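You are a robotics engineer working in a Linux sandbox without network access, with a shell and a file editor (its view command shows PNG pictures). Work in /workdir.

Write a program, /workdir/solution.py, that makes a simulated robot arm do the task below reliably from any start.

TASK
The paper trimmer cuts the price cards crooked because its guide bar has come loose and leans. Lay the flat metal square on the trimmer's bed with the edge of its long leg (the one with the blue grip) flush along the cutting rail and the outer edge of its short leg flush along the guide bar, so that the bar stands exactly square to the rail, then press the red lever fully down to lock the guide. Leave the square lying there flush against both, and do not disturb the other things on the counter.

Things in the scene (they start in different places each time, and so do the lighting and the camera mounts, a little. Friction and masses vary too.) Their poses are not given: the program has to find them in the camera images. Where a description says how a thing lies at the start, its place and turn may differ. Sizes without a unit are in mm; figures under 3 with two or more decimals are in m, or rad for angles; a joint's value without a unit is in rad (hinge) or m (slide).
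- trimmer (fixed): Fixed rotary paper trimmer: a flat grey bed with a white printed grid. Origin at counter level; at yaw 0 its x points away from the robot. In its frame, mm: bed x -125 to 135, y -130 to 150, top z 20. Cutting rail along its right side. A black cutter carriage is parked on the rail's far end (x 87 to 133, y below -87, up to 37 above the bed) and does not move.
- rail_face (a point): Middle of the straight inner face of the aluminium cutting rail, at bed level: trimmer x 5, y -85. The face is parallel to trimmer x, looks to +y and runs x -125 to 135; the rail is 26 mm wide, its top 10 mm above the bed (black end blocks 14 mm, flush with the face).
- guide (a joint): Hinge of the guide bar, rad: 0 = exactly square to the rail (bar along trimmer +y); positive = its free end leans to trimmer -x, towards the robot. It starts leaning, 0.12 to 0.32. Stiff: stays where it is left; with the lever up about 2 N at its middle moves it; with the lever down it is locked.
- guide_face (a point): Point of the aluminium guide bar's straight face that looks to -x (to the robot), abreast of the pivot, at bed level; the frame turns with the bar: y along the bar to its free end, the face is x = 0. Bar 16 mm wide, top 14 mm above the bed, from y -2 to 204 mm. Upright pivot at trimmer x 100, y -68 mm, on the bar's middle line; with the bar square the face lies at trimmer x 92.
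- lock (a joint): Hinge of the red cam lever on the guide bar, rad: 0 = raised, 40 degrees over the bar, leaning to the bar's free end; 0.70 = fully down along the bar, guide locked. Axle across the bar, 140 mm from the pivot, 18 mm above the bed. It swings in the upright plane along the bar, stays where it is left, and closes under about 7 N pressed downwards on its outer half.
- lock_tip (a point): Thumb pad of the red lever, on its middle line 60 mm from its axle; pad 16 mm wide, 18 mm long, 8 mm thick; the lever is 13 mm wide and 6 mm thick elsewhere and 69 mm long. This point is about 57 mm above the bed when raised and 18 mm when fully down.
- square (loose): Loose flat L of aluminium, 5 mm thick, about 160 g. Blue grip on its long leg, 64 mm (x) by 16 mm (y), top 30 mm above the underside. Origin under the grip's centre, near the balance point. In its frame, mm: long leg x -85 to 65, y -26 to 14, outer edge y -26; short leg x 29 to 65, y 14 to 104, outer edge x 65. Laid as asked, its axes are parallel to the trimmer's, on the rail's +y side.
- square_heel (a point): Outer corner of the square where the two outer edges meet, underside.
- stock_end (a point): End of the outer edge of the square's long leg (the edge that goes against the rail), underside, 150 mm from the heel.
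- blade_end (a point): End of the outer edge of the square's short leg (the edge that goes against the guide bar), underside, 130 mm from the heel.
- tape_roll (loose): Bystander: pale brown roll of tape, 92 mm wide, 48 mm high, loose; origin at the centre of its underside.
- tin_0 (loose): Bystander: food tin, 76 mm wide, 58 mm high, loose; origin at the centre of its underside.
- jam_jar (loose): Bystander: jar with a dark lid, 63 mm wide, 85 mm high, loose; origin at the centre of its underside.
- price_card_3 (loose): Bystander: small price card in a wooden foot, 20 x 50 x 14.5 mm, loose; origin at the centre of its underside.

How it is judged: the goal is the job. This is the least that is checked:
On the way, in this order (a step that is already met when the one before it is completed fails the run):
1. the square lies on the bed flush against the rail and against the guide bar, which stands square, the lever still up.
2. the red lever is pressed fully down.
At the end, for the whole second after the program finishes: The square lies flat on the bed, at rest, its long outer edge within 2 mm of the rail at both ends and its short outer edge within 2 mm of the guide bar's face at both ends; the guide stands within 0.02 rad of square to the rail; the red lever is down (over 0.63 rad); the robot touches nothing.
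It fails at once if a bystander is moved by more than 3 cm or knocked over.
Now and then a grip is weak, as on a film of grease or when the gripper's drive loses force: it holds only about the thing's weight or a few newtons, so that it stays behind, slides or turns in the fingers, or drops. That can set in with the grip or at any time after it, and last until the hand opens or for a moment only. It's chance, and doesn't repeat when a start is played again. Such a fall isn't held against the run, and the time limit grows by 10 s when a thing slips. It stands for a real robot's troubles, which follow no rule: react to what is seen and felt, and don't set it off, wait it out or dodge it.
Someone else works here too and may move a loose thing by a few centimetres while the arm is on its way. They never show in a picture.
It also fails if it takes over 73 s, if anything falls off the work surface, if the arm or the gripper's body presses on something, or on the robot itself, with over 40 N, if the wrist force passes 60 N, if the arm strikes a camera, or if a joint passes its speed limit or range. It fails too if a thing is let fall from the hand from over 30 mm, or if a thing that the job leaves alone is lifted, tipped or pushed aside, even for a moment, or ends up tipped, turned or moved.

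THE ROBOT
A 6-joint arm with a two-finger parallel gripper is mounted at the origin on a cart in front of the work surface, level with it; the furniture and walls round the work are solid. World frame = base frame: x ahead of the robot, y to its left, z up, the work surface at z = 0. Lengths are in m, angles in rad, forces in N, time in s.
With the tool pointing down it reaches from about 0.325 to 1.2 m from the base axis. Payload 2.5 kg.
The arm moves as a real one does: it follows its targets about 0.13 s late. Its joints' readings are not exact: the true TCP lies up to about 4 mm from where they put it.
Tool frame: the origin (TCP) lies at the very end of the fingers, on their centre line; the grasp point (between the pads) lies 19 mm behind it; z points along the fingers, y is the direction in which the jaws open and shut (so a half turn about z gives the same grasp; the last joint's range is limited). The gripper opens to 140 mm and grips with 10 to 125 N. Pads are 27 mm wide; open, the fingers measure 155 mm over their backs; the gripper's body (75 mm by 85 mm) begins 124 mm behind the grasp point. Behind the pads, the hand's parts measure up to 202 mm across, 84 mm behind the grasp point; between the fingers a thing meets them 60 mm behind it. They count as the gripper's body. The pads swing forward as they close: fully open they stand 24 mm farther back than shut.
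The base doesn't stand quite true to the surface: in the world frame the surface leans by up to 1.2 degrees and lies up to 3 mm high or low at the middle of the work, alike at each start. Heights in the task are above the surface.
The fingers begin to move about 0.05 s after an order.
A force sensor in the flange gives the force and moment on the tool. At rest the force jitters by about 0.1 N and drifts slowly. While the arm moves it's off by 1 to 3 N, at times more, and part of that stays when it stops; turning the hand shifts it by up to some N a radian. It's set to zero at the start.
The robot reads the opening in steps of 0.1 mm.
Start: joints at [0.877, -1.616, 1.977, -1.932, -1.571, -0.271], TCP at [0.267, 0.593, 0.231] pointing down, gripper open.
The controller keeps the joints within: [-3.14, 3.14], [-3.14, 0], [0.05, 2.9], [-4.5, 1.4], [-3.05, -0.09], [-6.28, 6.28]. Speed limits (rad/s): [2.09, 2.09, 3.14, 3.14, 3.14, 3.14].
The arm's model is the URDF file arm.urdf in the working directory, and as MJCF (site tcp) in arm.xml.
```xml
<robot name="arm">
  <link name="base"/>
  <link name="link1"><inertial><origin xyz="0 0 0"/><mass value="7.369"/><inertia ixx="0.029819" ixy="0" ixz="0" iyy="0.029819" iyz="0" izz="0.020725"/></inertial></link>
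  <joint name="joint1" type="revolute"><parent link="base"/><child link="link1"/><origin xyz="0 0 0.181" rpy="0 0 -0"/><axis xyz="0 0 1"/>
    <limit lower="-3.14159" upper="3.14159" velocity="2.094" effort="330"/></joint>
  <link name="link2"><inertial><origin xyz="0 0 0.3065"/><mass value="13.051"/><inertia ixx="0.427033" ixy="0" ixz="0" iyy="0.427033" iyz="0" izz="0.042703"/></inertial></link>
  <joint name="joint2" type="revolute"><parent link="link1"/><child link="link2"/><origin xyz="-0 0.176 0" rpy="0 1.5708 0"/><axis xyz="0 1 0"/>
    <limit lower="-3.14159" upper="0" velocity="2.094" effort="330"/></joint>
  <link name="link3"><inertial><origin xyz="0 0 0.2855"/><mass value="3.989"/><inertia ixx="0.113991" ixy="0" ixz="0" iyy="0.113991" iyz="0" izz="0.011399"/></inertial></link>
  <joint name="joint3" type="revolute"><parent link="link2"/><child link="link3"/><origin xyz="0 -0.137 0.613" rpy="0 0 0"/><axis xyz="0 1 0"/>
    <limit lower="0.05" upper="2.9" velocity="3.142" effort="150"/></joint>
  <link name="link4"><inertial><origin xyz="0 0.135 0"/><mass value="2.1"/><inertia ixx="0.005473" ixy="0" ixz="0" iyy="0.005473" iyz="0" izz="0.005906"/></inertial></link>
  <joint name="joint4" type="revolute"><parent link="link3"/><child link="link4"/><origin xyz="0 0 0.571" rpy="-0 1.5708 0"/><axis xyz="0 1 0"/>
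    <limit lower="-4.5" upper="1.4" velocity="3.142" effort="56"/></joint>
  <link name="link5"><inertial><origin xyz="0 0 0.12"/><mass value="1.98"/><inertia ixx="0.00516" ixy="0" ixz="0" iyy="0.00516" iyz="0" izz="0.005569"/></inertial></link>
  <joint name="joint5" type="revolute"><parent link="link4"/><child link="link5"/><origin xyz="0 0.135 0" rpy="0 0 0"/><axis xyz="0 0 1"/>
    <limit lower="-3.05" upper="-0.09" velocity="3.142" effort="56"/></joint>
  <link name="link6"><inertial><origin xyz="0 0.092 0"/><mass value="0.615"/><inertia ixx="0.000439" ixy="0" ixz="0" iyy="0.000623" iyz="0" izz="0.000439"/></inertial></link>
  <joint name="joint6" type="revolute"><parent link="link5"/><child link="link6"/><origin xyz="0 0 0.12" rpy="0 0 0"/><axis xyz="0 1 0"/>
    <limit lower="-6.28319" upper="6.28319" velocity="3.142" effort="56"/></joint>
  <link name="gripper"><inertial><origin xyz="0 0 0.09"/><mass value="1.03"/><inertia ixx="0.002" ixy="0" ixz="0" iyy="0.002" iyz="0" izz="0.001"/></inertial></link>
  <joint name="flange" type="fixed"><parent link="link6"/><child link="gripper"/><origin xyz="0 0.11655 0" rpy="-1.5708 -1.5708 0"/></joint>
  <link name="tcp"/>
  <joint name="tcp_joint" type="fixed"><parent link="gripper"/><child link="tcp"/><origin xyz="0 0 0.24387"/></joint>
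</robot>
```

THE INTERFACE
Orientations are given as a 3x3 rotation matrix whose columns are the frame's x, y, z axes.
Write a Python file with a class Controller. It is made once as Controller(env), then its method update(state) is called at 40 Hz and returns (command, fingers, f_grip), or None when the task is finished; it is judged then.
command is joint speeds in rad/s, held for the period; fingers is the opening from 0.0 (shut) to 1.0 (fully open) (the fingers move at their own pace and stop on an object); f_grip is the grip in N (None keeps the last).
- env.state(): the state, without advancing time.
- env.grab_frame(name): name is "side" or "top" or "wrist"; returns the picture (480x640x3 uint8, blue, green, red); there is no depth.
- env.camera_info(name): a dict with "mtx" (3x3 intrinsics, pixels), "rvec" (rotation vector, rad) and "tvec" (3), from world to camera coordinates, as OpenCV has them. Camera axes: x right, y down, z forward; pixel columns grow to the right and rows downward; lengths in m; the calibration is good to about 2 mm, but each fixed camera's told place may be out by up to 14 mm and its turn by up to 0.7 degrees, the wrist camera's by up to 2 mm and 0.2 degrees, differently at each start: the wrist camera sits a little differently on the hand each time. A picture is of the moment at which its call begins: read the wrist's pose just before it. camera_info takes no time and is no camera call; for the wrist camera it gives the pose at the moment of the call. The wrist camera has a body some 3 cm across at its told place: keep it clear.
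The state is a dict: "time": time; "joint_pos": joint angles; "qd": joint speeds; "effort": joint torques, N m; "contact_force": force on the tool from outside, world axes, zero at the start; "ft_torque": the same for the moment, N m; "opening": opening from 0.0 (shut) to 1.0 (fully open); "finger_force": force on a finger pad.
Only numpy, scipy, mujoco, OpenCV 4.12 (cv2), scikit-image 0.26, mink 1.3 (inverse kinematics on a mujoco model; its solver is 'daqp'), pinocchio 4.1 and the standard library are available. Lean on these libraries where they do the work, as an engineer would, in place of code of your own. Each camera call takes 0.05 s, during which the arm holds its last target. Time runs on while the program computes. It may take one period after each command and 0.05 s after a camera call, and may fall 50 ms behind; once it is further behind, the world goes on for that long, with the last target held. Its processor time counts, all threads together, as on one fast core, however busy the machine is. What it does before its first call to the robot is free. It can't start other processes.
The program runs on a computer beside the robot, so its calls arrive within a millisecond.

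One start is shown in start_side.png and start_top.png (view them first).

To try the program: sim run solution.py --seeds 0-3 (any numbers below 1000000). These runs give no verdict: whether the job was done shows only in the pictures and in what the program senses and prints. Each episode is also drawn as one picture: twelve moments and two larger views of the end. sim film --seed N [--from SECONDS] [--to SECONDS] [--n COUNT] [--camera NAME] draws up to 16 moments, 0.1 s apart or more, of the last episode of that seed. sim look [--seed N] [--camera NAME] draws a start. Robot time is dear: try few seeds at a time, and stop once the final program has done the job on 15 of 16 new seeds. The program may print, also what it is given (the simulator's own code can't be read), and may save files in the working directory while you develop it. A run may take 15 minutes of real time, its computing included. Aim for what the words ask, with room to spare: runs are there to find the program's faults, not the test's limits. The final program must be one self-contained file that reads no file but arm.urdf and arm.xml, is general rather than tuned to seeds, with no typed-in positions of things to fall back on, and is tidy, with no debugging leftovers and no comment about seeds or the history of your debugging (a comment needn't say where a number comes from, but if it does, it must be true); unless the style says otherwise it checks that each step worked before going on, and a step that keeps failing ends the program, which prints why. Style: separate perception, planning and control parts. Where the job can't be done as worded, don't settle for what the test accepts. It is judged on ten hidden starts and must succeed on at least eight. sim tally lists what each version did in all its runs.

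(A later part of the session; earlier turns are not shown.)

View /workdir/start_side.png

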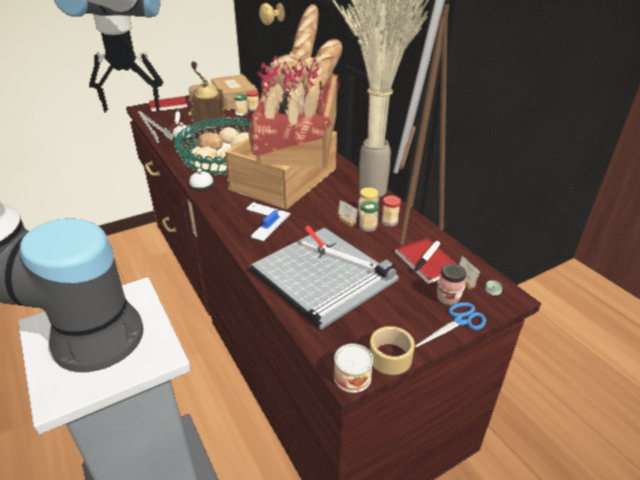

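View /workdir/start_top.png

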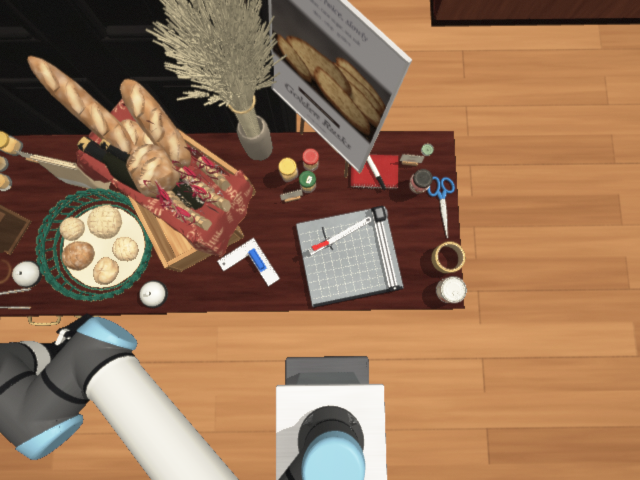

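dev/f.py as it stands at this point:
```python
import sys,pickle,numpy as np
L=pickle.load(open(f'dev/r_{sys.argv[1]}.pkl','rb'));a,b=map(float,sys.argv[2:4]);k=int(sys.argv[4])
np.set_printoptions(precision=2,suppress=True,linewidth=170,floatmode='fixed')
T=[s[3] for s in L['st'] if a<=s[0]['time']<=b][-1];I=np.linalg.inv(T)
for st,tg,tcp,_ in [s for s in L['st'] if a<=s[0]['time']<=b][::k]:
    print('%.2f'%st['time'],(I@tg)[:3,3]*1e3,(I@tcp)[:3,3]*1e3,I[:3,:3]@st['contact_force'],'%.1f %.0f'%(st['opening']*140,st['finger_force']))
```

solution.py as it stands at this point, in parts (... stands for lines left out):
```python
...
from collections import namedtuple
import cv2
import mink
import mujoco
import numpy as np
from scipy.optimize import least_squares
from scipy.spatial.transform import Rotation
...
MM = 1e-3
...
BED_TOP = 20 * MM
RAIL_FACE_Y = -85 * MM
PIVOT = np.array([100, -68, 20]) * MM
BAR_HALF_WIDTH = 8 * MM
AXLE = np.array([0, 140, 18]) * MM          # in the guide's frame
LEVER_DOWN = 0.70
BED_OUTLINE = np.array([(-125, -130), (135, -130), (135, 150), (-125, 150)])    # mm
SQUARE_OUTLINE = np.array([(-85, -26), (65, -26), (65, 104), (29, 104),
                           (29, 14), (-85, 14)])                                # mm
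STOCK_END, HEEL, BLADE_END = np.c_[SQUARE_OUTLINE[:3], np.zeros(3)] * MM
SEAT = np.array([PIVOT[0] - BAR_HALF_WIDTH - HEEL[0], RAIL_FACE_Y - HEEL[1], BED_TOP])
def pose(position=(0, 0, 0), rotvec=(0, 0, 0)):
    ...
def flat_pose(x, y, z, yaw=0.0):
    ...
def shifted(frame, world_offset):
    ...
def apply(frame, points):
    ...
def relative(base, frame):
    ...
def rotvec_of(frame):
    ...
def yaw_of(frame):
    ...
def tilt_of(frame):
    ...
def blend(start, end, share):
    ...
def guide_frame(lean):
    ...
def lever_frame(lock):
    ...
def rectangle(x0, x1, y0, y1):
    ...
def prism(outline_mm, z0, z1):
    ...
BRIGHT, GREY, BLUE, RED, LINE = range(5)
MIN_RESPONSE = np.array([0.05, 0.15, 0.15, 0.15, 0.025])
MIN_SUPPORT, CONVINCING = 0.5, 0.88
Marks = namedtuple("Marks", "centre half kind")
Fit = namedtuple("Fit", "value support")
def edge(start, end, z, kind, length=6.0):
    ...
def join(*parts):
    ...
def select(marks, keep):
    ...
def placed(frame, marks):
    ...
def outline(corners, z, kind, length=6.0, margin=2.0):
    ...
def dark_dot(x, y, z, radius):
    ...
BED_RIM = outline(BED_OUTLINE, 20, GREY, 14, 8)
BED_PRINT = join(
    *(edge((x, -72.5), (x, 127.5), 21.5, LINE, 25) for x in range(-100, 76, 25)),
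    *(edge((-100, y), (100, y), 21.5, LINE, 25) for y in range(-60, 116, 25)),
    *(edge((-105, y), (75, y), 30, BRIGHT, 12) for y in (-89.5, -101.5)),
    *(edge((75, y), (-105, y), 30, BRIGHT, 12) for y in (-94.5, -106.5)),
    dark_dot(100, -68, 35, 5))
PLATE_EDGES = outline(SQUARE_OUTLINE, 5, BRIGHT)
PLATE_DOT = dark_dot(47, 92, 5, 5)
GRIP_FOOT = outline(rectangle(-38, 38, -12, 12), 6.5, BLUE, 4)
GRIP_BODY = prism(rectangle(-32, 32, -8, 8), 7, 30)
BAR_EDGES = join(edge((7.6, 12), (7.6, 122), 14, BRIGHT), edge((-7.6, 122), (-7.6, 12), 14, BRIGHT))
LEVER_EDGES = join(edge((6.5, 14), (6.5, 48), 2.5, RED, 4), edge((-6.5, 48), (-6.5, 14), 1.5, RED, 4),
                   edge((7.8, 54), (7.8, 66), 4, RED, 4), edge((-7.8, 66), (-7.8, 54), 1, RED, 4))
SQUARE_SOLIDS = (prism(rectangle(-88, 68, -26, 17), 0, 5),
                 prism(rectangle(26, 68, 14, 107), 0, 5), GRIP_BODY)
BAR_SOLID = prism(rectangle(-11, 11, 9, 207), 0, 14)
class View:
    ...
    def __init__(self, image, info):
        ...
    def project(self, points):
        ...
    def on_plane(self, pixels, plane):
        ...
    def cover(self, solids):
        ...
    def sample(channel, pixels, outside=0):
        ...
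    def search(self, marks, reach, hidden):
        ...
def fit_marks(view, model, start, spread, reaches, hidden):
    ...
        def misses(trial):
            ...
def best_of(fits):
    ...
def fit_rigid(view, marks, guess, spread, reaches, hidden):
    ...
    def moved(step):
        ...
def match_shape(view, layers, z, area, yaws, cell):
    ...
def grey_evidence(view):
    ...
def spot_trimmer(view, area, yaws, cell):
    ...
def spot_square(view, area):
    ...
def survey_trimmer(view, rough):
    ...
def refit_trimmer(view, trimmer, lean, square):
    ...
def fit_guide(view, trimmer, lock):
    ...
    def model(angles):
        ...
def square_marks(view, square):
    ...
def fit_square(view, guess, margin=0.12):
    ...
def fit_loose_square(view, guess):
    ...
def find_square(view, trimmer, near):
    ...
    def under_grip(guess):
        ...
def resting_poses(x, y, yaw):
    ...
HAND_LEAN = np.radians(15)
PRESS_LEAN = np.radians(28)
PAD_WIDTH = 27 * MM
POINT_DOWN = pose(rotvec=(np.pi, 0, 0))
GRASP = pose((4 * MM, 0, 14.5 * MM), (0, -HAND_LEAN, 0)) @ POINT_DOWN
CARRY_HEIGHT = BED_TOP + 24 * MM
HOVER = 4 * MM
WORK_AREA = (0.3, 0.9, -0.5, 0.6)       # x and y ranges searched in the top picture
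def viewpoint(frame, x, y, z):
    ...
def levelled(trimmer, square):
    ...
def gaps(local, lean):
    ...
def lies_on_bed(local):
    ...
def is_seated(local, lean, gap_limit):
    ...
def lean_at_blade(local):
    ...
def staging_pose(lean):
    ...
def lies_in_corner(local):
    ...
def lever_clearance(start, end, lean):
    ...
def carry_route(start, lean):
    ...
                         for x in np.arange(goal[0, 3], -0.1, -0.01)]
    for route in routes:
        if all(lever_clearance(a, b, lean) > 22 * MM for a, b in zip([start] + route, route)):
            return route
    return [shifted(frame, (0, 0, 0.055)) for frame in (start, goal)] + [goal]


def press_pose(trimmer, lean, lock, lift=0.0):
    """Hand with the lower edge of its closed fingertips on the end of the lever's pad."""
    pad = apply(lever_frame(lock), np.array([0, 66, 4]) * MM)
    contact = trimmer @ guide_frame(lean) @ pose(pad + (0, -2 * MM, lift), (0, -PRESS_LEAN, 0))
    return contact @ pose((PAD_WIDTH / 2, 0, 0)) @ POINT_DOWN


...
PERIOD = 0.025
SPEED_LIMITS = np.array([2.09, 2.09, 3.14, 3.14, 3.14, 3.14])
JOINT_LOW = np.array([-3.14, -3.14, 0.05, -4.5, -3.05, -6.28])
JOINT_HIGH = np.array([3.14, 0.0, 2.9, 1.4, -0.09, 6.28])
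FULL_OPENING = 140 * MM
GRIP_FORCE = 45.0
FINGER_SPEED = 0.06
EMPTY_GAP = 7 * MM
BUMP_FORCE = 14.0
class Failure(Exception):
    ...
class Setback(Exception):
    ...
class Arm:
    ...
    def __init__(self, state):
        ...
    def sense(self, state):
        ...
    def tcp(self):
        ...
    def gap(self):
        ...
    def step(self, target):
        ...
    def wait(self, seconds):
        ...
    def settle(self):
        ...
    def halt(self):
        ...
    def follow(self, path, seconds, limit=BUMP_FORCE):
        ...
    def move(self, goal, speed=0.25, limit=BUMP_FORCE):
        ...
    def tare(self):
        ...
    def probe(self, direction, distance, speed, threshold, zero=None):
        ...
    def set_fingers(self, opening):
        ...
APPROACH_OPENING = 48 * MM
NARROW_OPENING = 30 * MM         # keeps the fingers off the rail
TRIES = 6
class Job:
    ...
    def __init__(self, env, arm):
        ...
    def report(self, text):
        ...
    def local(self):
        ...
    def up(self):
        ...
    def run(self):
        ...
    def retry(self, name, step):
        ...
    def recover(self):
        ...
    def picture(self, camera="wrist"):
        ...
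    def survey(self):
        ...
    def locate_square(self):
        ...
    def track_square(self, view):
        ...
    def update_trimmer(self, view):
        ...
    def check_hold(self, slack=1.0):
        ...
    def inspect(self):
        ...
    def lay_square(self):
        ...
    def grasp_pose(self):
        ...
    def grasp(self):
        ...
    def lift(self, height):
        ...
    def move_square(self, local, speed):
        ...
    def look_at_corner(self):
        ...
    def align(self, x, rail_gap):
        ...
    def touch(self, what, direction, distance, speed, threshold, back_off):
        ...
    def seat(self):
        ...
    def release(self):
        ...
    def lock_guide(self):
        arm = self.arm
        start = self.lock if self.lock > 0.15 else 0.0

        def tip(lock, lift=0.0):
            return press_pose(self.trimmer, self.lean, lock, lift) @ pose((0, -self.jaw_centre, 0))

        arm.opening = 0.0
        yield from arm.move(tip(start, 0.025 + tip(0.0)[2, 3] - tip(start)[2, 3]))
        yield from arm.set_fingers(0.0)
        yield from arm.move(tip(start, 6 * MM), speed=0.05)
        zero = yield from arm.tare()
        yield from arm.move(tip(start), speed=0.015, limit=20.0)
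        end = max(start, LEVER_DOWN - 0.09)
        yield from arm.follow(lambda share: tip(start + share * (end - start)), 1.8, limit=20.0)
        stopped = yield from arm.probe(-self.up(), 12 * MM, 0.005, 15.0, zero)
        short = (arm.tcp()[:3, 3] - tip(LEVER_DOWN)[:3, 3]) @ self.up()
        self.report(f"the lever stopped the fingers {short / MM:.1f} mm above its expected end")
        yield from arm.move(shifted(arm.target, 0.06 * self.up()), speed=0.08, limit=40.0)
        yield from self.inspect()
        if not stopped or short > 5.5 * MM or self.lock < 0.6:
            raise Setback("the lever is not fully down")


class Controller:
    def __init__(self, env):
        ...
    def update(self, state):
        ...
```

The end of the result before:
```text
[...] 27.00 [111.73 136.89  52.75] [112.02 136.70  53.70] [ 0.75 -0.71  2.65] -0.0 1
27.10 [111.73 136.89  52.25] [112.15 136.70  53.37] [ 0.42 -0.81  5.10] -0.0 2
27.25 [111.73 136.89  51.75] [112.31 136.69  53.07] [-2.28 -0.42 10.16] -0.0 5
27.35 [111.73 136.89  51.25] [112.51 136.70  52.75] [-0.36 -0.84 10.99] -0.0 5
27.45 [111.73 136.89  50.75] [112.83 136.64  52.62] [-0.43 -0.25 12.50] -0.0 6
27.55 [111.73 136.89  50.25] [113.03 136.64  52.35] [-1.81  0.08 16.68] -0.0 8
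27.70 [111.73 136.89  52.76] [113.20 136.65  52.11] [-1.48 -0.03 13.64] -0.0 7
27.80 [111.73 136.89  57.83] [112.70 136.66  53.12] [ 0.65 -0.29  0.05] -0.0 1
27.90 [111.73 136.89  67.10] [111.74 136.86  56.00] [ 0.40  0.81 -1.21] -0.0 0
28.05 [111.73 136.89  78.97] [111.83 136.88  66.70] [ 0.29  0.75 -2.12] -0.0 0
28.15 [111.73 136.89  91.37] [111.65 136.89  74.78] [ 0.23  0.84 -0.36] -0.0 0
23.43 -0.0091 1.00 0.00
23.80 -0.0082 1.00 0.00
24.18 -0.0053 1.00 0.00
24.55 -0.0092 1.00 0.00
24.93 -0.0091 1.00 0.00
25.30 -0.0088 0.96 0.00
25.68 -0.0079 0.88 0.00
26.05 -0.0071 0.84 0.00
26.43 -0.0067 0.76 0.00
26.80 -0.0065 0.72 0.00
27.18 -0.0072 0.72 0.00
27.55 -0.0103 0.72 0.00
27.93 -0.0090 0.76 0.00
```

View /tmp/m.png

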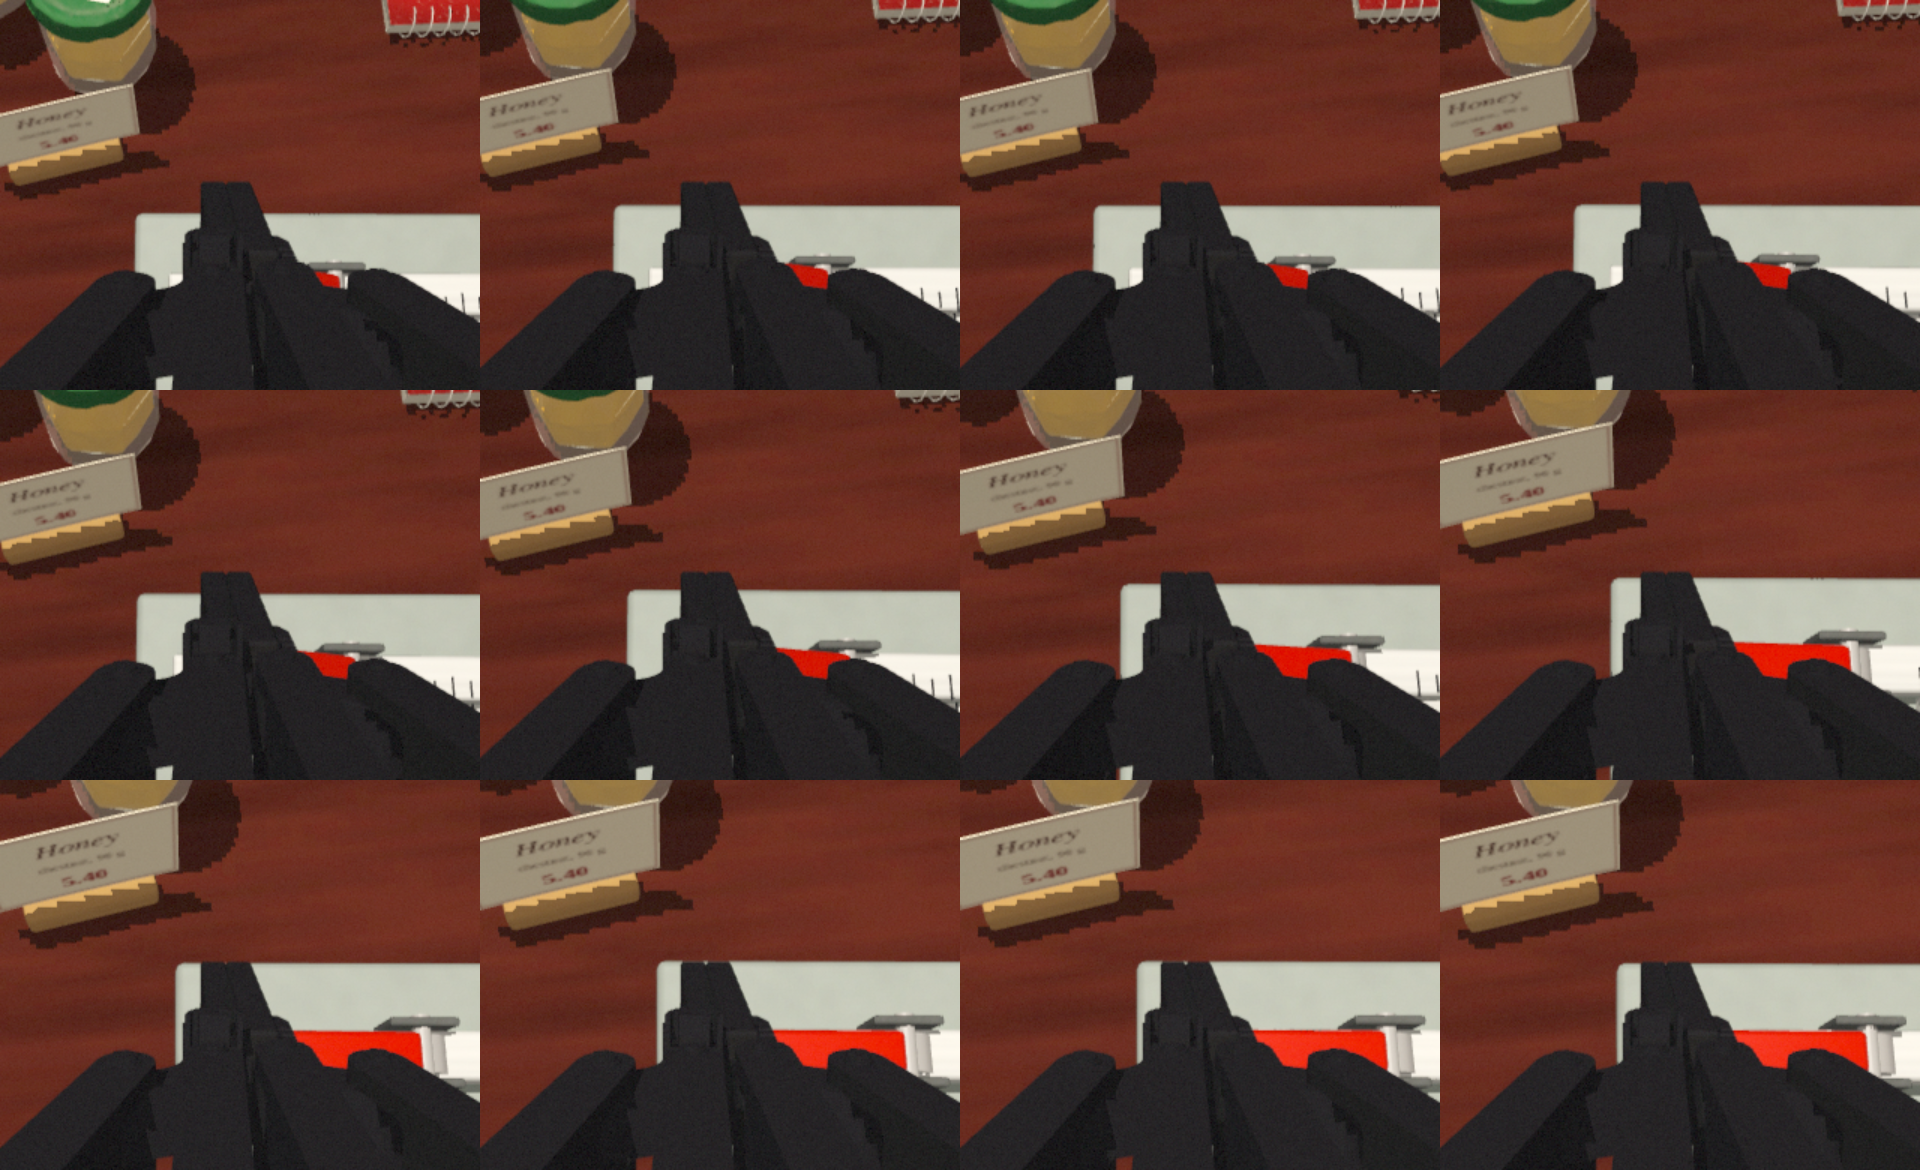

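```bash
cd /workdir; python3 - <<'E'
s=open('solution.py').read()
a=s.index("        start = self.lock if self.lock > 0.15");b=s.index("        short = (arm.tcp()")
s=s[:a]+'''
        def tip(lock):
            return press_pose(self.trimmer, self.lean, lock) @ pose((0, -self.jaw_centre, 0))

        # The fingers meet the lever along its arc: pushed straight down, its sloping pad jams.
        first, last = -0.18, LEVER_DOWN - 0.09
        arm.opening = 0.0
        yield from arm.move(shifted(tip(first), 0.012 * self.up()))
        yield from arm.set_fingers(0.0)
        yield from arm.move(tip(first), speed=0.05)
        zero = yield from arm.tare()
        yield from arm.follow(lambda share: tip(first + share * (last - first)), 2.4, limit=20.0)
        stopped = yield from arm.probe(-self.up(), 12 * MM, 0.005, 12.0, zero)
'''+s[b:]
s=s.replace("def press_pose(trimmer, lean, lock, lift=0.0):","def press_pose(trimmer, lean, lock):")
s=s.replace("pad + (0, -2 * MM, lift)","pad + (0, -MM, 2.5 * MM)")
s=s.replace("short > 5.5 * MM","short > 4.5 * MM")
open('solution.py','w').write(s)
E
cat solution.py dev/tail.py > dev/run.py; sim run dev/run.py --seeds 102,104; python3 dev/f.py 14 23 28 5
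```

```text
seed 102: ran (31.01 s, 0.06 s of it while the program computed)
  peaks (forces smoothed over 0.04 s; joint_speed as a share of its limit): {'wrist_N': 13.06, 'joint_speed': 0.7}; upsets: ['square was moved 26 mm at 3.5 s']
  printed:
      2.4 s  trimmer found; the guide leans 0.257 rad
     22.1 s  gaps [-0.2 -0.2  0.2  0.1] mm, guide 0.001 rad, lever -0.02 rad
     27.5 s  the lever stopped the fingers 1.6 mm above its expected end
     29.6 s  gaps [ 0.  -0.1 -0.   0.3] mm, guide -0.003 rad, lever 0.68 rad
     29.6 s  done: the guide is square and locked
    log 15
seed 104: ran (30.05 s)
  peaks (forces smoothed over 0.04 s; joint_speed as a share of its limit): {'wrist_N': 13.64, 'joint_speed': 0.72}
  printed:
      2.1 s  trimmer found; the guide leans 0.194 rad
     20.8 s  gaps [ 0.2 -0.2 -0.  -0. ] mm, guide -0.003 rad, lever 0.00 rad
     26.6 s  the lever stopped the fingers -0.3 mm above its expected end
     28.7 s  gaps [ 0.3 -0.2 -0.1  0.5] mm, guide -0.008 rad, lever 0.70 rad
     28.7 s  done: the guide is square and locked
    log 14
seed 102 drawn, picture: /workdir/pics/film_27_102.png
seed 104 drawn, picture: /workdir/pics/film_27_104.png
2 run
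23.00 [112.46 113.83  98.12] [112.48 112.30  99.33] [-0.73 -1.05  1.18] 0.0 0
23.12 [112.47 115.68  96.55] [112.48 113.65  98.27] [-0.46 -1.67  0.43] 0.0 0
23.25 [112.48 117.87  94.54] [112.49 115.43  96.77] [-0.95 -1.31  0.46] 0.0 0
23.38 [112.48 120.28  92.11] [112.50 117.56  94.83] [-1.23 -1.96  0.69] -0.0 0
23.50 [112.49 122.80  89.27] [112.58 119.87  92.54] [-1.02 -2.35  1.16] -0.0 0
23.62 [112.50 125.31  86.07] [112.59 122.35  89.77] [-1.18 -2.27  0.34] -0.0 0
23.75 [112.51 127.71  82.59] [112.60 124.85  86.64] [-0.02 -2.32  2.34] -0.0 0
23.88 [112.51 129.90  78.93] [112.61 127.25  83.21] [-1.51 -2.59  2.29] -0.0 0
24.00 [112.52 131.82  75.20] [112.61 129.47  79.59] [-0.41 -2.17  1.24] -0.0 0
24.12 [112.52 133.43  71.52] [112.61 131.43  75.87] [-1.20 -3.14  1.66] -0.0 0
24.25 [112.53 134.73  68.02] [112.61 133.08  72.19] [-1.30 -2.71  2.02] -0.0 1
24.38 [112.53 135.72  64.83] [112.64 134.41  68.70] [-0.29 -2.81  2.54] -0.0 1
24.50 [112.53 136.44  62.05] [112.66 135.45  65.49] [-1.04 -1.71  2.78] -0.0 1
24.62 [112.53 136.93  59.79] [112.67 136.22  62.68] [-0.78 -2.22  2.96] -0.0 1
24.75 [112.53 137.24  58.12] [112.67 136.76  60.35] [-1.96 -2.92  2.65] -0.0 1
24.88 [112.54 137.41  57.10] [112.67 137.11  58.61] [-2.56 -2.82  3.50] -0.0 1
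25.00 [112.54 137.46  56.75] [112.68 137.31  57.49] [-2.00 -1.88  2.84] -0.0 1
25.12 [112.54 137.46  56.25] [112.66 137.38  56.97] [-2.19 -2.56  3.00] -0.0 1
25.25 [112.54 137.46  55.63] [112.69 137.42  56.50] [-2.26 -1.53  3.19] -0.0 1
25.38 [112.54 137.46  55.00] [112.70 137.45  55.92] [-2.59 -0.90  3.11] -0.0 1
25.50 [112.54 137.46  54.38] [112.71 137.48  55.31] [-1.67 -0.43  2.92] -0.0 1
25.62 [112.54 137.46  53.75] [112.71 137.50  54.68] [-1.65 -0.09  3.21] -0.0 1
25.75 [112.54 137.46  53.13] [112.72 137.54  54.08] [-1.87  0.13  2.62] -0.0 1
25.88 [112.54 137.46  52.50] [112.71 137.56  53.44] [-1.60  0.39  2.43] -0.0 2
26.00 [112.54 137.46  51.88] [112.72 137.59  52.83] [-0.94 -0.53  2.78] -0.0 1
26.12 [112.54 137.46  51.25] [112.72 137.60  52.20] [-1.28  0.57  3.04] -0.0 2
26.25 [112.54 137.46  50.63] [112.72 137.63  51.59] [-1.50  0.96  4.67] -0.0 2
26.38 [112.54 137.46  50.00] [112.93 137.63  51.18] [-2.26  0.45  7.11] -0.0 4
26.50 [112.54 137.46  49.38] [113.15 137.66  50.83] [-5.03  0.12 12.07] -0.0 6
26.62 [112.54 137.46  51.22] [113.55 137.64  50.71] [-2.76  0.31  8.52] -0.0 4
26.75 [112.54 137.46  57.85] [113.00 137.58  51.83] [-0.78 -2.26 -0.43] -0.0 0
26.88 [112.54 137.46  70.19] [112.41 137.46  57.25] [-1.53 -1.04 -0.21] -0.0 0
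27.00 [112.54 137.46  85.15] [112.48 137.44  68.51] [-0.66 -0.91 -0.27] -0.0 0
27.12 [112.54 137.46  98.97] [112.60 137.46  82.81] [-1.33 -1.30  0.22] -0.0 0
27.25 [112.54 137.46 108.18] [112.70 137.48  96.56] [-1.43 -1.39  0.72] -0.0 0
27.38 [112.33 137.24 110.62] [112.75 137.50 106.32] [-0.82 -1.56  0.89] -0.0 0
27.50 [105.17 129.59 110.83] [112.01 136.70 110.04] [-0.39 -0.32  0.68] 22.4 0
27.62 [ 88.91 112.20 111.32] [105.39 129.74 110.69] [0.01 0.26 0.59] 53.7 0
27.75 [ 66.15  87.85 112.01] [ 90.63 113.74 111.20] [ 1.68 -0.11 -0.42] 84.8 0
27.88 [ 40.52  60.45 112.79] [ 69.36  90.55 111.98] [-0.65 -1.52  0.76] 116.1 0
28.00 [ 16.13  34.37 113.53] [ 44.72  63.87 112.84] [-1.48 -0.57  0.30] 119.0 0
```

```bash
cd /workdir; for r in 200-203 204-207; do sim run solution.py --seeds $r | grep -v "drawn\|printed:"; done
```

```text
seed 200: ran (44.28 s)
  peaks (forces smoothed over 0.04 s; joint_speed as a share of its limit): {'wrist_N': 17.92, 'joint_speed': 0.75}
      2.2 s  trimmer found; the guide leans 0.236 rad
      7.9 s  laying the square: the square slipped out of the fingers
     17.2 s  laying the square: the square has moved in the fingers
     34.9 s  gaps [-0.  -0.1 -0.2 -0.5] mm, guide 0.002 rad, lever -0.03 rad
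     40.8 s  the lever stopped the fingers -0.4 mm above its expected end
     42.9 s  gaps [ 0.1 -0.1 -0.2  0. ] mm, guide -0.003 rad, lever 0.67 rad
     42.9 s  done: the guide is square and locked
seed 201: ran (31.4 s)
  peaks (forces smoothed over 0.04 s; joint_speed as a share of its limit): {'wrist_N': 14.51, 'joint_speed': 0.7}
      2.4 s  trimmer found; the guide leans 0.259 rad
     22.2 s  gaps [ 0.2 -0.1 -0.2 -0.3] mm, guide -0.001 rad, lever 0.00 rad
     27.9 s  the lever stopped the fingers -0.0 mm above its expected end
     30.1 s  gaps [ 0.1  0.  -0.2  0.3] mm, guide -0.005 rad, lever 0.69 rad
     30.1 s  done: the guide is square and locked
seed 202: ran (30.85 s)
  peaks (forces smoothed over 0.04 s; joint_speed as a share of its limit): {'wrist_N': 14.23, 'joint_speed': 0.75}
      2.4 s  trimmer found; the guide leans 0.181 rad
     21.9 s  gaps [ 0.1 -0.2 -0.1 -0.3] mm, guide -0.000 rad, lever -0.02 rad
     27.4 s  the lever stopped the fingers 1.2 mm above its expected end
     29.5 s  gaps [ 0.1 -0.2 -0.1  0.2] mm, guide -0.005 rad, lever 0.67 rad
     29.5 s  done: the guide is square and locked
seed 203: ran (30.1 s)
  peaks (forces smoothed over 0.04 s; joint_speed as a share of its limit): {'wrist_N': 12.25, 'joint_speed': 0.69}; upsets: ['square was moved 23 mm at 3.4 s']
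      2.4 s  trimmer found; the guide leans 0.179 rad
     21.3 s  gaps [ 0.   0.1 -0.1 -0.1] mm, guide 0.001 rad, lever 0.01 rad
     26.7 s  the lever stopped the fingers 2.0 mm above its expected end
     28.8 s  gaps [ 0.1  0.1 -0.2  0.5] mm, guide -0.005 rad, lever 0.70 rad
     28.8 s  done: the guide is square and locked
4 run
seed 204: ran (30.77 s)
  peaks (forces smoothed over 0.04 s; joint_speed as a share of its limit): {'wrist_N': 13.02, 'joint_speed': 0.75}
      2.4 s  trimmer found; the guide leans 0.120 rad
     21.7 s  gaps [ 0.4 -0.  -0.  -0.2] mm, guide -0.002 rad, lever 0.01 rad
     27.3 s  the lever stopped the fingers 0.8 mm above its expected end
     29.4 s  gaps [ 0.3 -0.  -0.1  0.2] mm, guide -0.004 rad, lever 0.70 rad
     29.4 s  done: the guide is square and locked
seed 205: ran (31.25 s)
  peaks (forces smoothed over 0.04 s; joint_speed as a share of its limit): {'wrist_N': 14.08, 'joint_speed': 0.7}; upsets: ['square was moved 21 mm at 3.3 s']
      2.5 s  trimmer found; the guide leans 0.203 rad
     21.8 s  gaps [ 0.1 -0.2  0.1 -0.1] mm, guide -0.001 rad, lever -0.02 rad
     27.8 s  the lever stopped the fingers -1.1 mm above its expected end
     29.9 s  gaps [-0.1 -0.2 -0.1  0.8] mm, guide -0.007 rad, lever 0.69 rad
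     29.9 s  done: the guide is square and locked
seed 206: ran (31.42 s)
  peaks (forces smoothed over 0.04 s; joint_speed as a share of its limit): {'wrist_N': 14.34, 'joint_speed': 0.71}; upsets: ['square was moved 22 mm at 3.4 s']
      2.4 s  trimmer found; the guide leans 0.298 rad
     22.3 s  gaps [ 0.1 -0.1 -0.1 -0.1] mm, guide -0.001 rad, lever -0.01 rad
     28.0 s  the lever stopped the fingers 0.2 mm above its expected end
     30.1 s  gaps [ 0.1 -0.1 -0.1  0.3] mm, guide -0.005 rad, lever 0.70 rad
     30.1 s  done: the guide is square and locked
seed 207: ran (31.95 s)
  peaks (forces smoothed over 0.04 s; joint_speed as a share of its limit): {'wrist_N': 13.62, 'joint_speed': 0.75}; upsets: ['square was moved 16 mm at 1.0 s']
      2.4 s  trimmer found; the guide leans 0.282 rad
     22.6 s  gaps [ 0.2  0.1  0.1 -0.3] mm, guide 0.002 rad, lever -0.01 rad
     28.5 s  the lever stopped the fingers -0.5 mm above its expected end
     30.6 s  gaps [ 0.2  0.2 -0.1  0.3] mm, guide -0.002 rad, lever 0.68 rad
     30.6 s  done: the guide is square and locked
4 run
```

```bash
cd /workdir; sim tally | tail -8; ls -l solution.py; for r in 208-211 212-215; do sim run solution.py --seeds $r | grep -v "printed:"; done; sim tally | tail -8
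```

```text
version 7, dev/run.py: 2 runs, on seeds 7-8; peak wrist force 18 N, highest fall 10 mm, largest shift of a thing to be left alone 0 mm
version 8, dev/run.py: 1 runs, on seeds 7; peak wrist force 17 N, highest fall 10 mm, largest shift of a thing to be left alone 0 mm
version 9, dev/run.py: 1 runs, on seeds 9; peak wrist force 18 N, highest fall 15 mm, largest shift of a thing to be left alone 0 mm
version 10, dev/run.py: 1 runs, on seeds 10; peak wrist force 16 N, highest fall 0 mm, largest shift of a thing to be left alone 0 mm
version 11, solution.py: 8 runs, on seeds 100-107; peak wrist force 18 N, highest fall 0 mm, largest shift of a thing to be left alone 0 mm
version 12, dev/run.py: 1 runs, on seeds 102; peak wrist force 19 N, highest fall 0 mm, largest shift of a thing to be left alone 0 mm
version 13, dev/run.py: 2 runs, on seeds 102,104; peak wrist force 14 N, highest fall 0 mm, largest shift of a thing to be left alone 0 mm
version 14, solution.py as it stands: 8 runs, on seeds 200-207; peak wrist force 18 N, highest fall 0 mm, largest shift of a thing to be left alone 0 mm
-rw-r--r-- 1 agent agent 41110 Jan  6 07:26 solution.py
seed 208: ran (31.22 s)
  peaks (forces smoothed over 0.04 s; joint_speed as a share of its limit): {'wrist_N': 14.43, 'joint_speed': 0.75}
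      2.5 s  trimmer found; the guide leans 0.306 rad
     21.9 s  gaps [ 0.1  0.3  0.2 -0.5] mm, guide 0.006 rad, lever -0.02 rad
     27.8 s  the lever stopped the fingers -0.9 mm above its expected end
     29.9 s  gaps [ 0.1  0.2  0.1 -0.1] mm, guide 0.002 rad, lever 0.66 rad
     29.9 s  done: the guide is square and locked
seed 209: ran (30.05 s)
  peaks (forces smoothed over 0.04 s; joint_speed as a share of its limit): {'wrist_N': 13.31, 'joint_speed': 0.69}
      2.4 s  trimmer found; the guide leans 0.148 rad
     20.6 s  gaps [-0.3 -0.3 -0.1 -0.2] mm, guide 0.002 rad, lever -0.01 rad
     26.6 s  the lever stopped the fingers -1.2 mm above its expected end
     28.7 s  gaps [-0.1 -0.2 -0.   0.3] mm, guide -0.003 rad, lever 0.68 rad
     28.7 s  done: the guide is square and locked
seed 210: ran (30.22 s)
  peaks (forces smoothed over 0.04 s; joint_speed as a share of its limit): {'wrist_N': 14.79, 'joint_speed': 0.73}; upsets: ['square was moved 23 mm at 3.4 s']
      2.4 s  trimmer found; the guide leans 0.126 rad
     20.9 s  gaps [ 0.2 -0.1 -0.1 -0.3] mm, guide 0.000 rad, lever -0.01 rad
     26.8 s  the lever stopped the fingers -0.6 mm above its expected end
     28.9 s  gaps [ 0.2 -0.1 -0.1  0.2] mm, guide -0.004 rad, lever 0.68 rad
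     28.9 s  done: the guide is square and locked
seed 211: ran (30.57 s)
  peaks (forces smoothed over 0.04 s; joint_speed as a share of its limit): {'wrist_N': 14.66, 'joint_speed': 0.75}; upsets: ['square was moved 22 mm at 3.4 s']
      2.5 s  trimmer found; the guide leans 0.185 rad
     21.3 s  gaps [ 0.1  0.1 -0.1 -0.4] mm, guide 0.003 rad, lever -0.01 rad
     27.1 s  the lever stopped the fingers -0.2 mm above its expected end
     29.2 s  gaps [ 0.1  0.1 -0.1  0.1] mm, guide -0.002 rad, lever 0.68 rad
     29.2 s  done: the guide is square and locked
seed 208 drawn, picture: /workdir/pics/film_39_208.png
seed 209 drawn, picture: /workdir/pics/film_39_209.png
seed 210 drawn, picture: /workdir/pics/film_39_210.png
seed 211 drawn, picture: /workdir/pics/film_39_211.png
4 run
seed 212: ran (30.82 s)
  peaks (forces smoothed over 0.04 s; joint_speed as a share of its limit): {'wrist_N': 14.23, 'joint_speed': 0.75}
      2.5 s  trimmer found; the guide leans 0.157 rad
     21.8 s  gaps [ 0.1 -0.1  0.1 -0.6] mm, guide 0.004 rad, lever -0.03 rad
     27.4 s  the lever stopped the fingers 0.6 mm above its expected end
     29.5 s  gaps [ 0.2  0.1 -0.  -0.5] mm, guide 0.002 rad, lever 0.66 rad
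     29.5 s  done: the guide is square and locked
seed 213: ran (29.27 s)
  peaks (forces smoothed over 0.04 s; joint_speed as a share of its limit): {'wrist_N': 14.18, 'joint_speed': 0.7}
      2.3 s  trimmer found; the guide leans 0.200 rad
     19.9 s  gaps [-0.  -0.1  0.  -0.4] mm, guide 0.003 rad, lever -0.03 rad
     25.9 s  the lever stopped the fingers -0.9 mm above its expected end
     27.9 s  gaps [-0.  -0.1 -0.1  0.3] mm, guide -0.004 rad, lever 0.67 rad
     27.9 s  done: the guide is square and locked
seed 214: ran (37.75 s)
  peaks (forces smoothed over 0.04 s; joint_speed as a share of its limit): {'wrist_N': 15.49, 'joint_speed': 0.75}; upsets: ['square was moved 24 mm at 3.3 s']
      2.5 s  trimmer found; the guide leans 0.214 rad
     11.6 s  laying the square: the square has moved in the fingers
     28.7 s  gaps [ 0.1  0.3  0.  -0.3] mm, guide 0.004 rad, lever -0.01 rad
     34.3 s  the lever stopped the fingers 0.9 mm above its expected end
     36.4 s  gaps [ 0.   0.3 -0.1 -0.2] mm, guide 0.002 rad, lever 0.67 rad
     36.4 s  done: the guide is square and locked
seed 215: ran (31.57 s)
  peaks (forces smoothed over 0.04 s; joint_speed as a share of its limit): {'wrist_N': 14.16, 'joint_speed': 0.75}; upsets: ['square was moved 25 mm at 1.1 s']
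      2.6 s  trimmer found; the guide leans 0.225 rad
     22.6 s  gaps [ 0.1 -0.  -0.1 -0.4] mm, guide 0.002 rad, lever -0.01 rad
     28.2 s  the lever stopped the fingers 0.9 mm above its expected end
     30.2 s  gaps [ 0.1  0.  -0.1 -0.1] mm, guide -0.001 rad, lever 0.68 rad
     30.2 s  done: the guide is square and locked
seed 212 drawn, picture: /workdir/pics/film_43_212.png
seed 213 drawn, picture: /workdir/pics/film_43_213.png
seed 214 drawn, picture: /workdir/pics/film_43_214.png
seed 215 drawn, picture: /workdir/pics/film_43_215.png
4 run
version 7, dev/run.py: 2 runs, on seeds 7-8; peak wrist force 18 N, highest fall 10 mm, largest shift of a thing to be left alone 0 mm
version 8, dev/run.py: 1 runs, on seeds 7; peak wrist force 17 N, highest fall 10 mm, largest shift of a thing to be left alone 0 mm
version 9, dev/run.py: 1 runs, on seeds 9; peak wrist force 18 N, highest fall 15 mm, largest shift of a thing to be left alone 0 mm
version 10, dev/run.py: 1 runs, on seeds 10; peak wrist force 16 N, highest fall 0 mm, largest shift of a thing to be left alone 0 mm
version 11, solution.py: 8 runs, on seeds 100-107; peak wrist force 18 N, highest fall 0 mm, largest shift of a thing to be left alone 0 mm
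version 12, dev/run.py: 1 runs, on seeds 102; peak wrist force 19 N, highest fall 0 mm, largest shift of a thing to be left alone 0 mm
version 13, dev/run.py: 2 runs, on seeds 102,104; peak wrist force 14 N, highest fall 0 mm, largest shift of a thing to be left alone 0 mm
version 14, solution.py as it stands: 16 runs, on seeds 200-215; peak wrist force 18 N, highest fall 0 mm, largest shift of a thing to be left alone 0 mm
```

```bash
cd /workdir; python3 -c "
import cv2,glob,numpy as np
c=[cv2.imread(glob.glob(f'pics/film_*_{s}.png')[0])[675:1075,70:560] for s in range(200,216)]
cv2.imwrite('/tmp/m.png',np.vstack([np.hstack(c[i:i+4]) for i in range(0,16,4)]))"; sim tally | head -8; grep -n -i "seed\|debug\|open(" solution.py
```

View /tmp/m.png

```text
versions 1-2: 3 runs
version 3, dev/run.py: 1 runs, on seeds 0; peak wrist force 8 N, highest fall 0 mm, largest shift of a thing to be left alone 0 mm
version 4, dev/run.py: 1 runs, on seeds 0; peak wrist force 20 N, highest fall 0 mm, largest shift of a thing to be left alone 0 mm
version 5, dev/run.py: 4 runs, on seeds 1-4; peak wrist force 18 N, highest fall 10 mm, largest shift of a thing to be left alone 0 mm
version 6, dev/run.py: 2 runs, on seeds 5-6; peak wrist force 16 N, highest fall 10 mm, largest shift of a thing to be left alone 0 mm
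version 7, dev/run.py: 2 runs, on seeds 7-8; peak wrist force 18 N, highest fall 10 mm, largest shift of a thing to be left alone 0 mm
version 8, dev/run.py: 1 runs, on seeds 7; peak wrist force 17 N, highest fall 10 mm, largest shift of a thing to be left alone 0 mm
version 9, dev/run.py: 1 runs, on seeds 9; peak wrist force 18 N, highest fall 15 mm, largest shift of a thing to be left alone 0 mm
```

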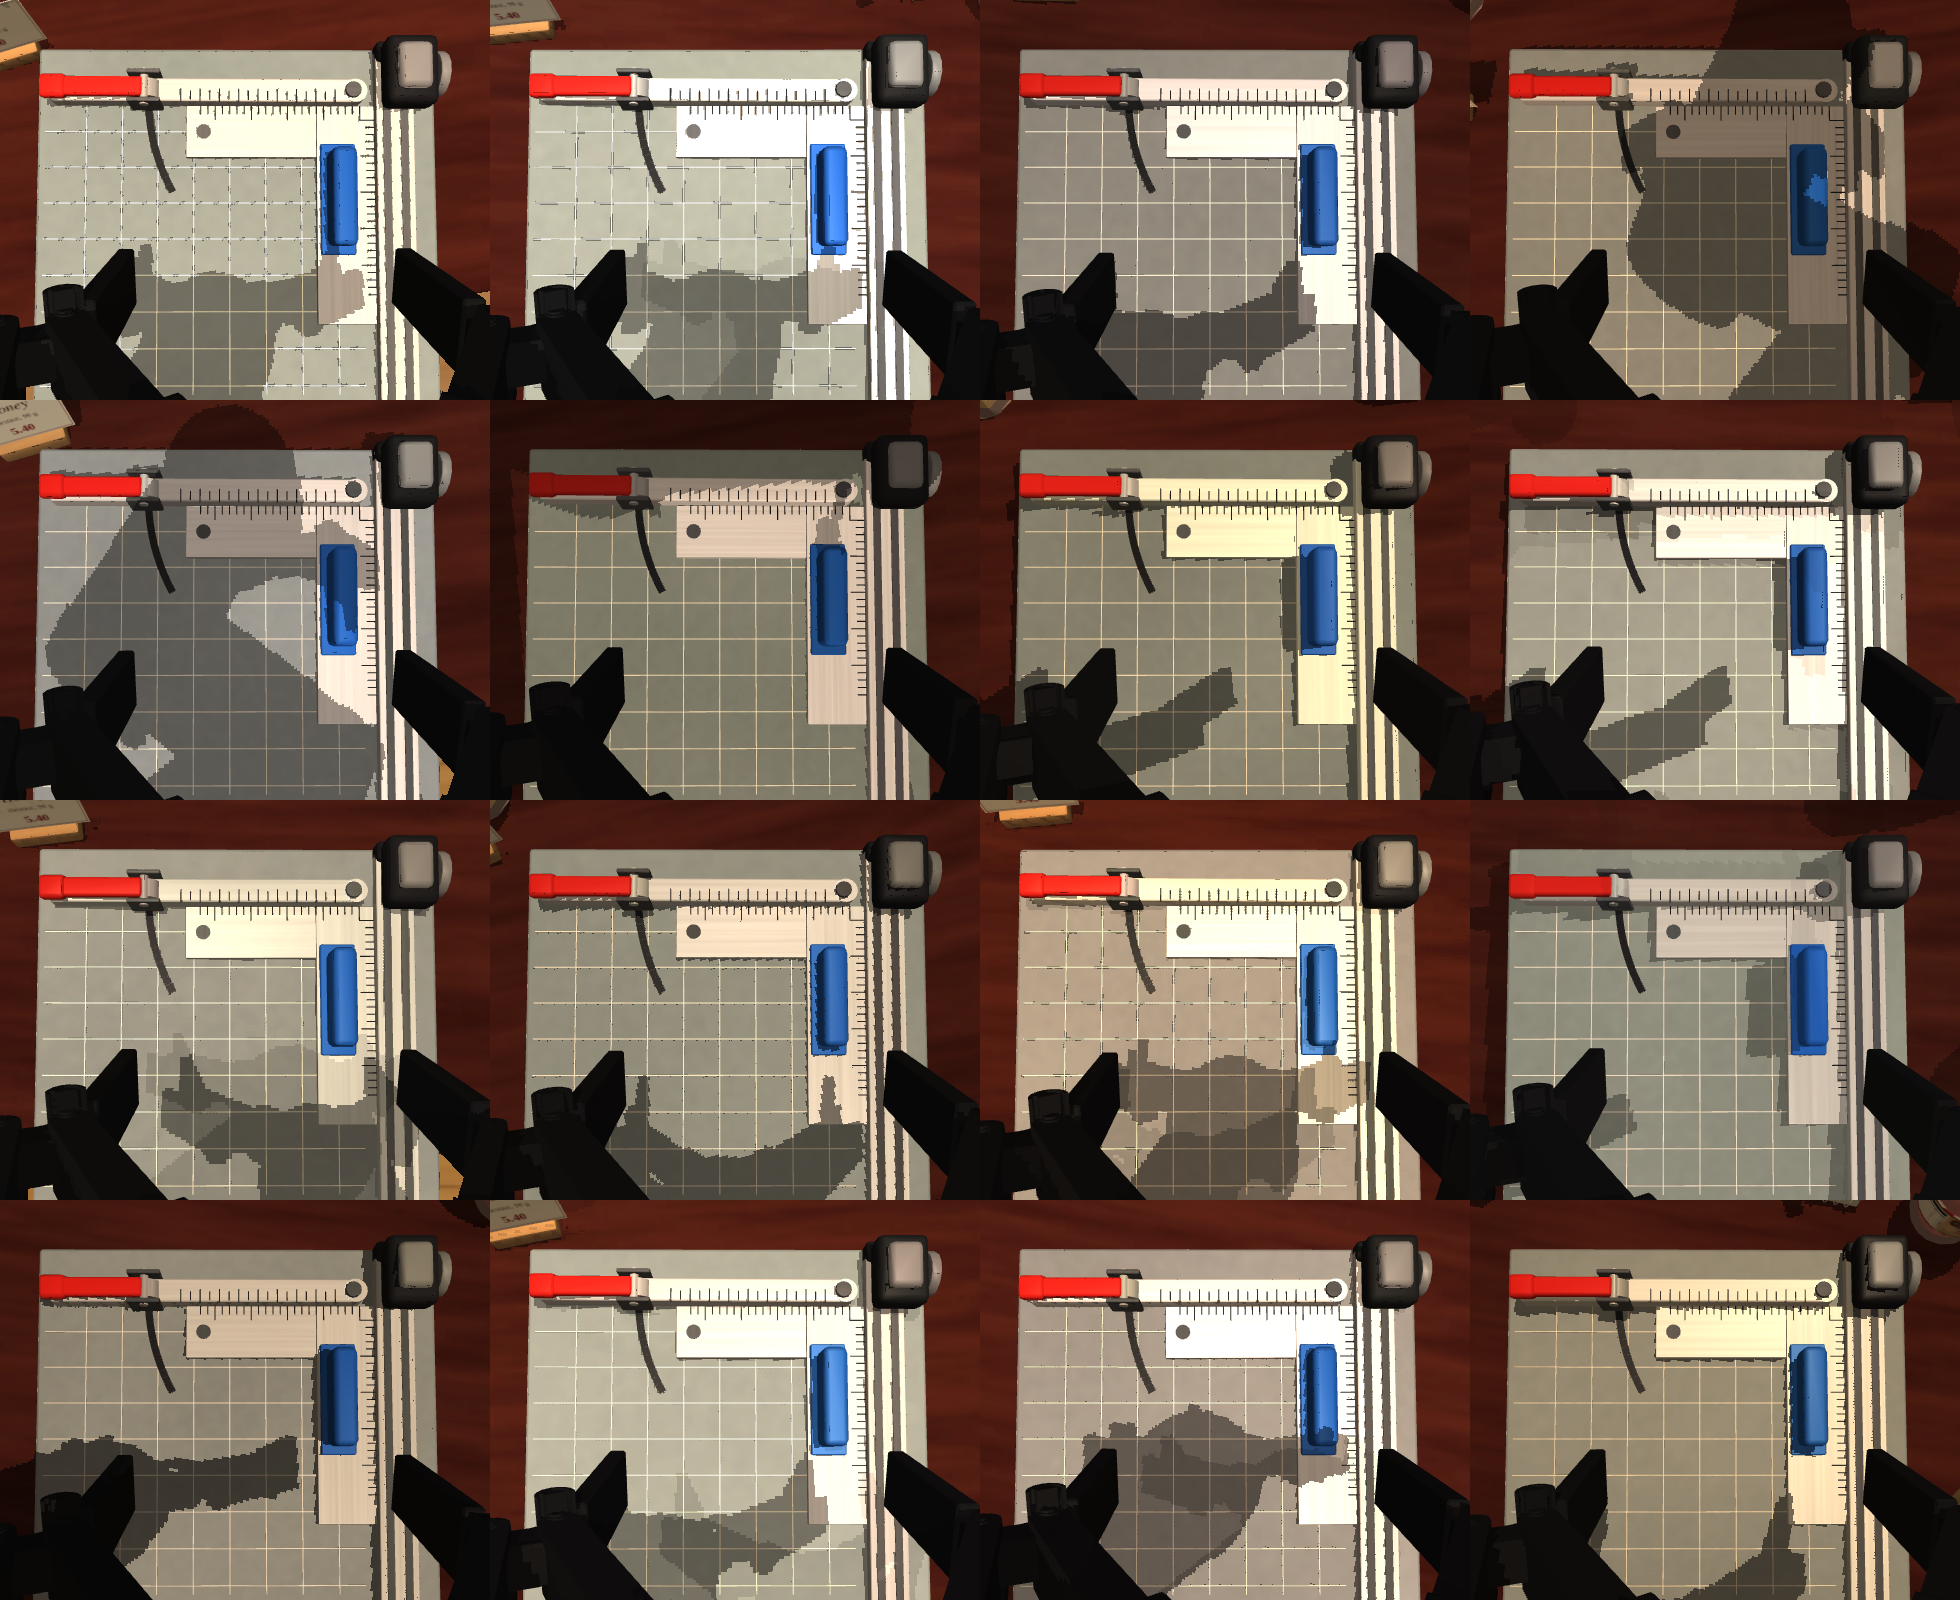

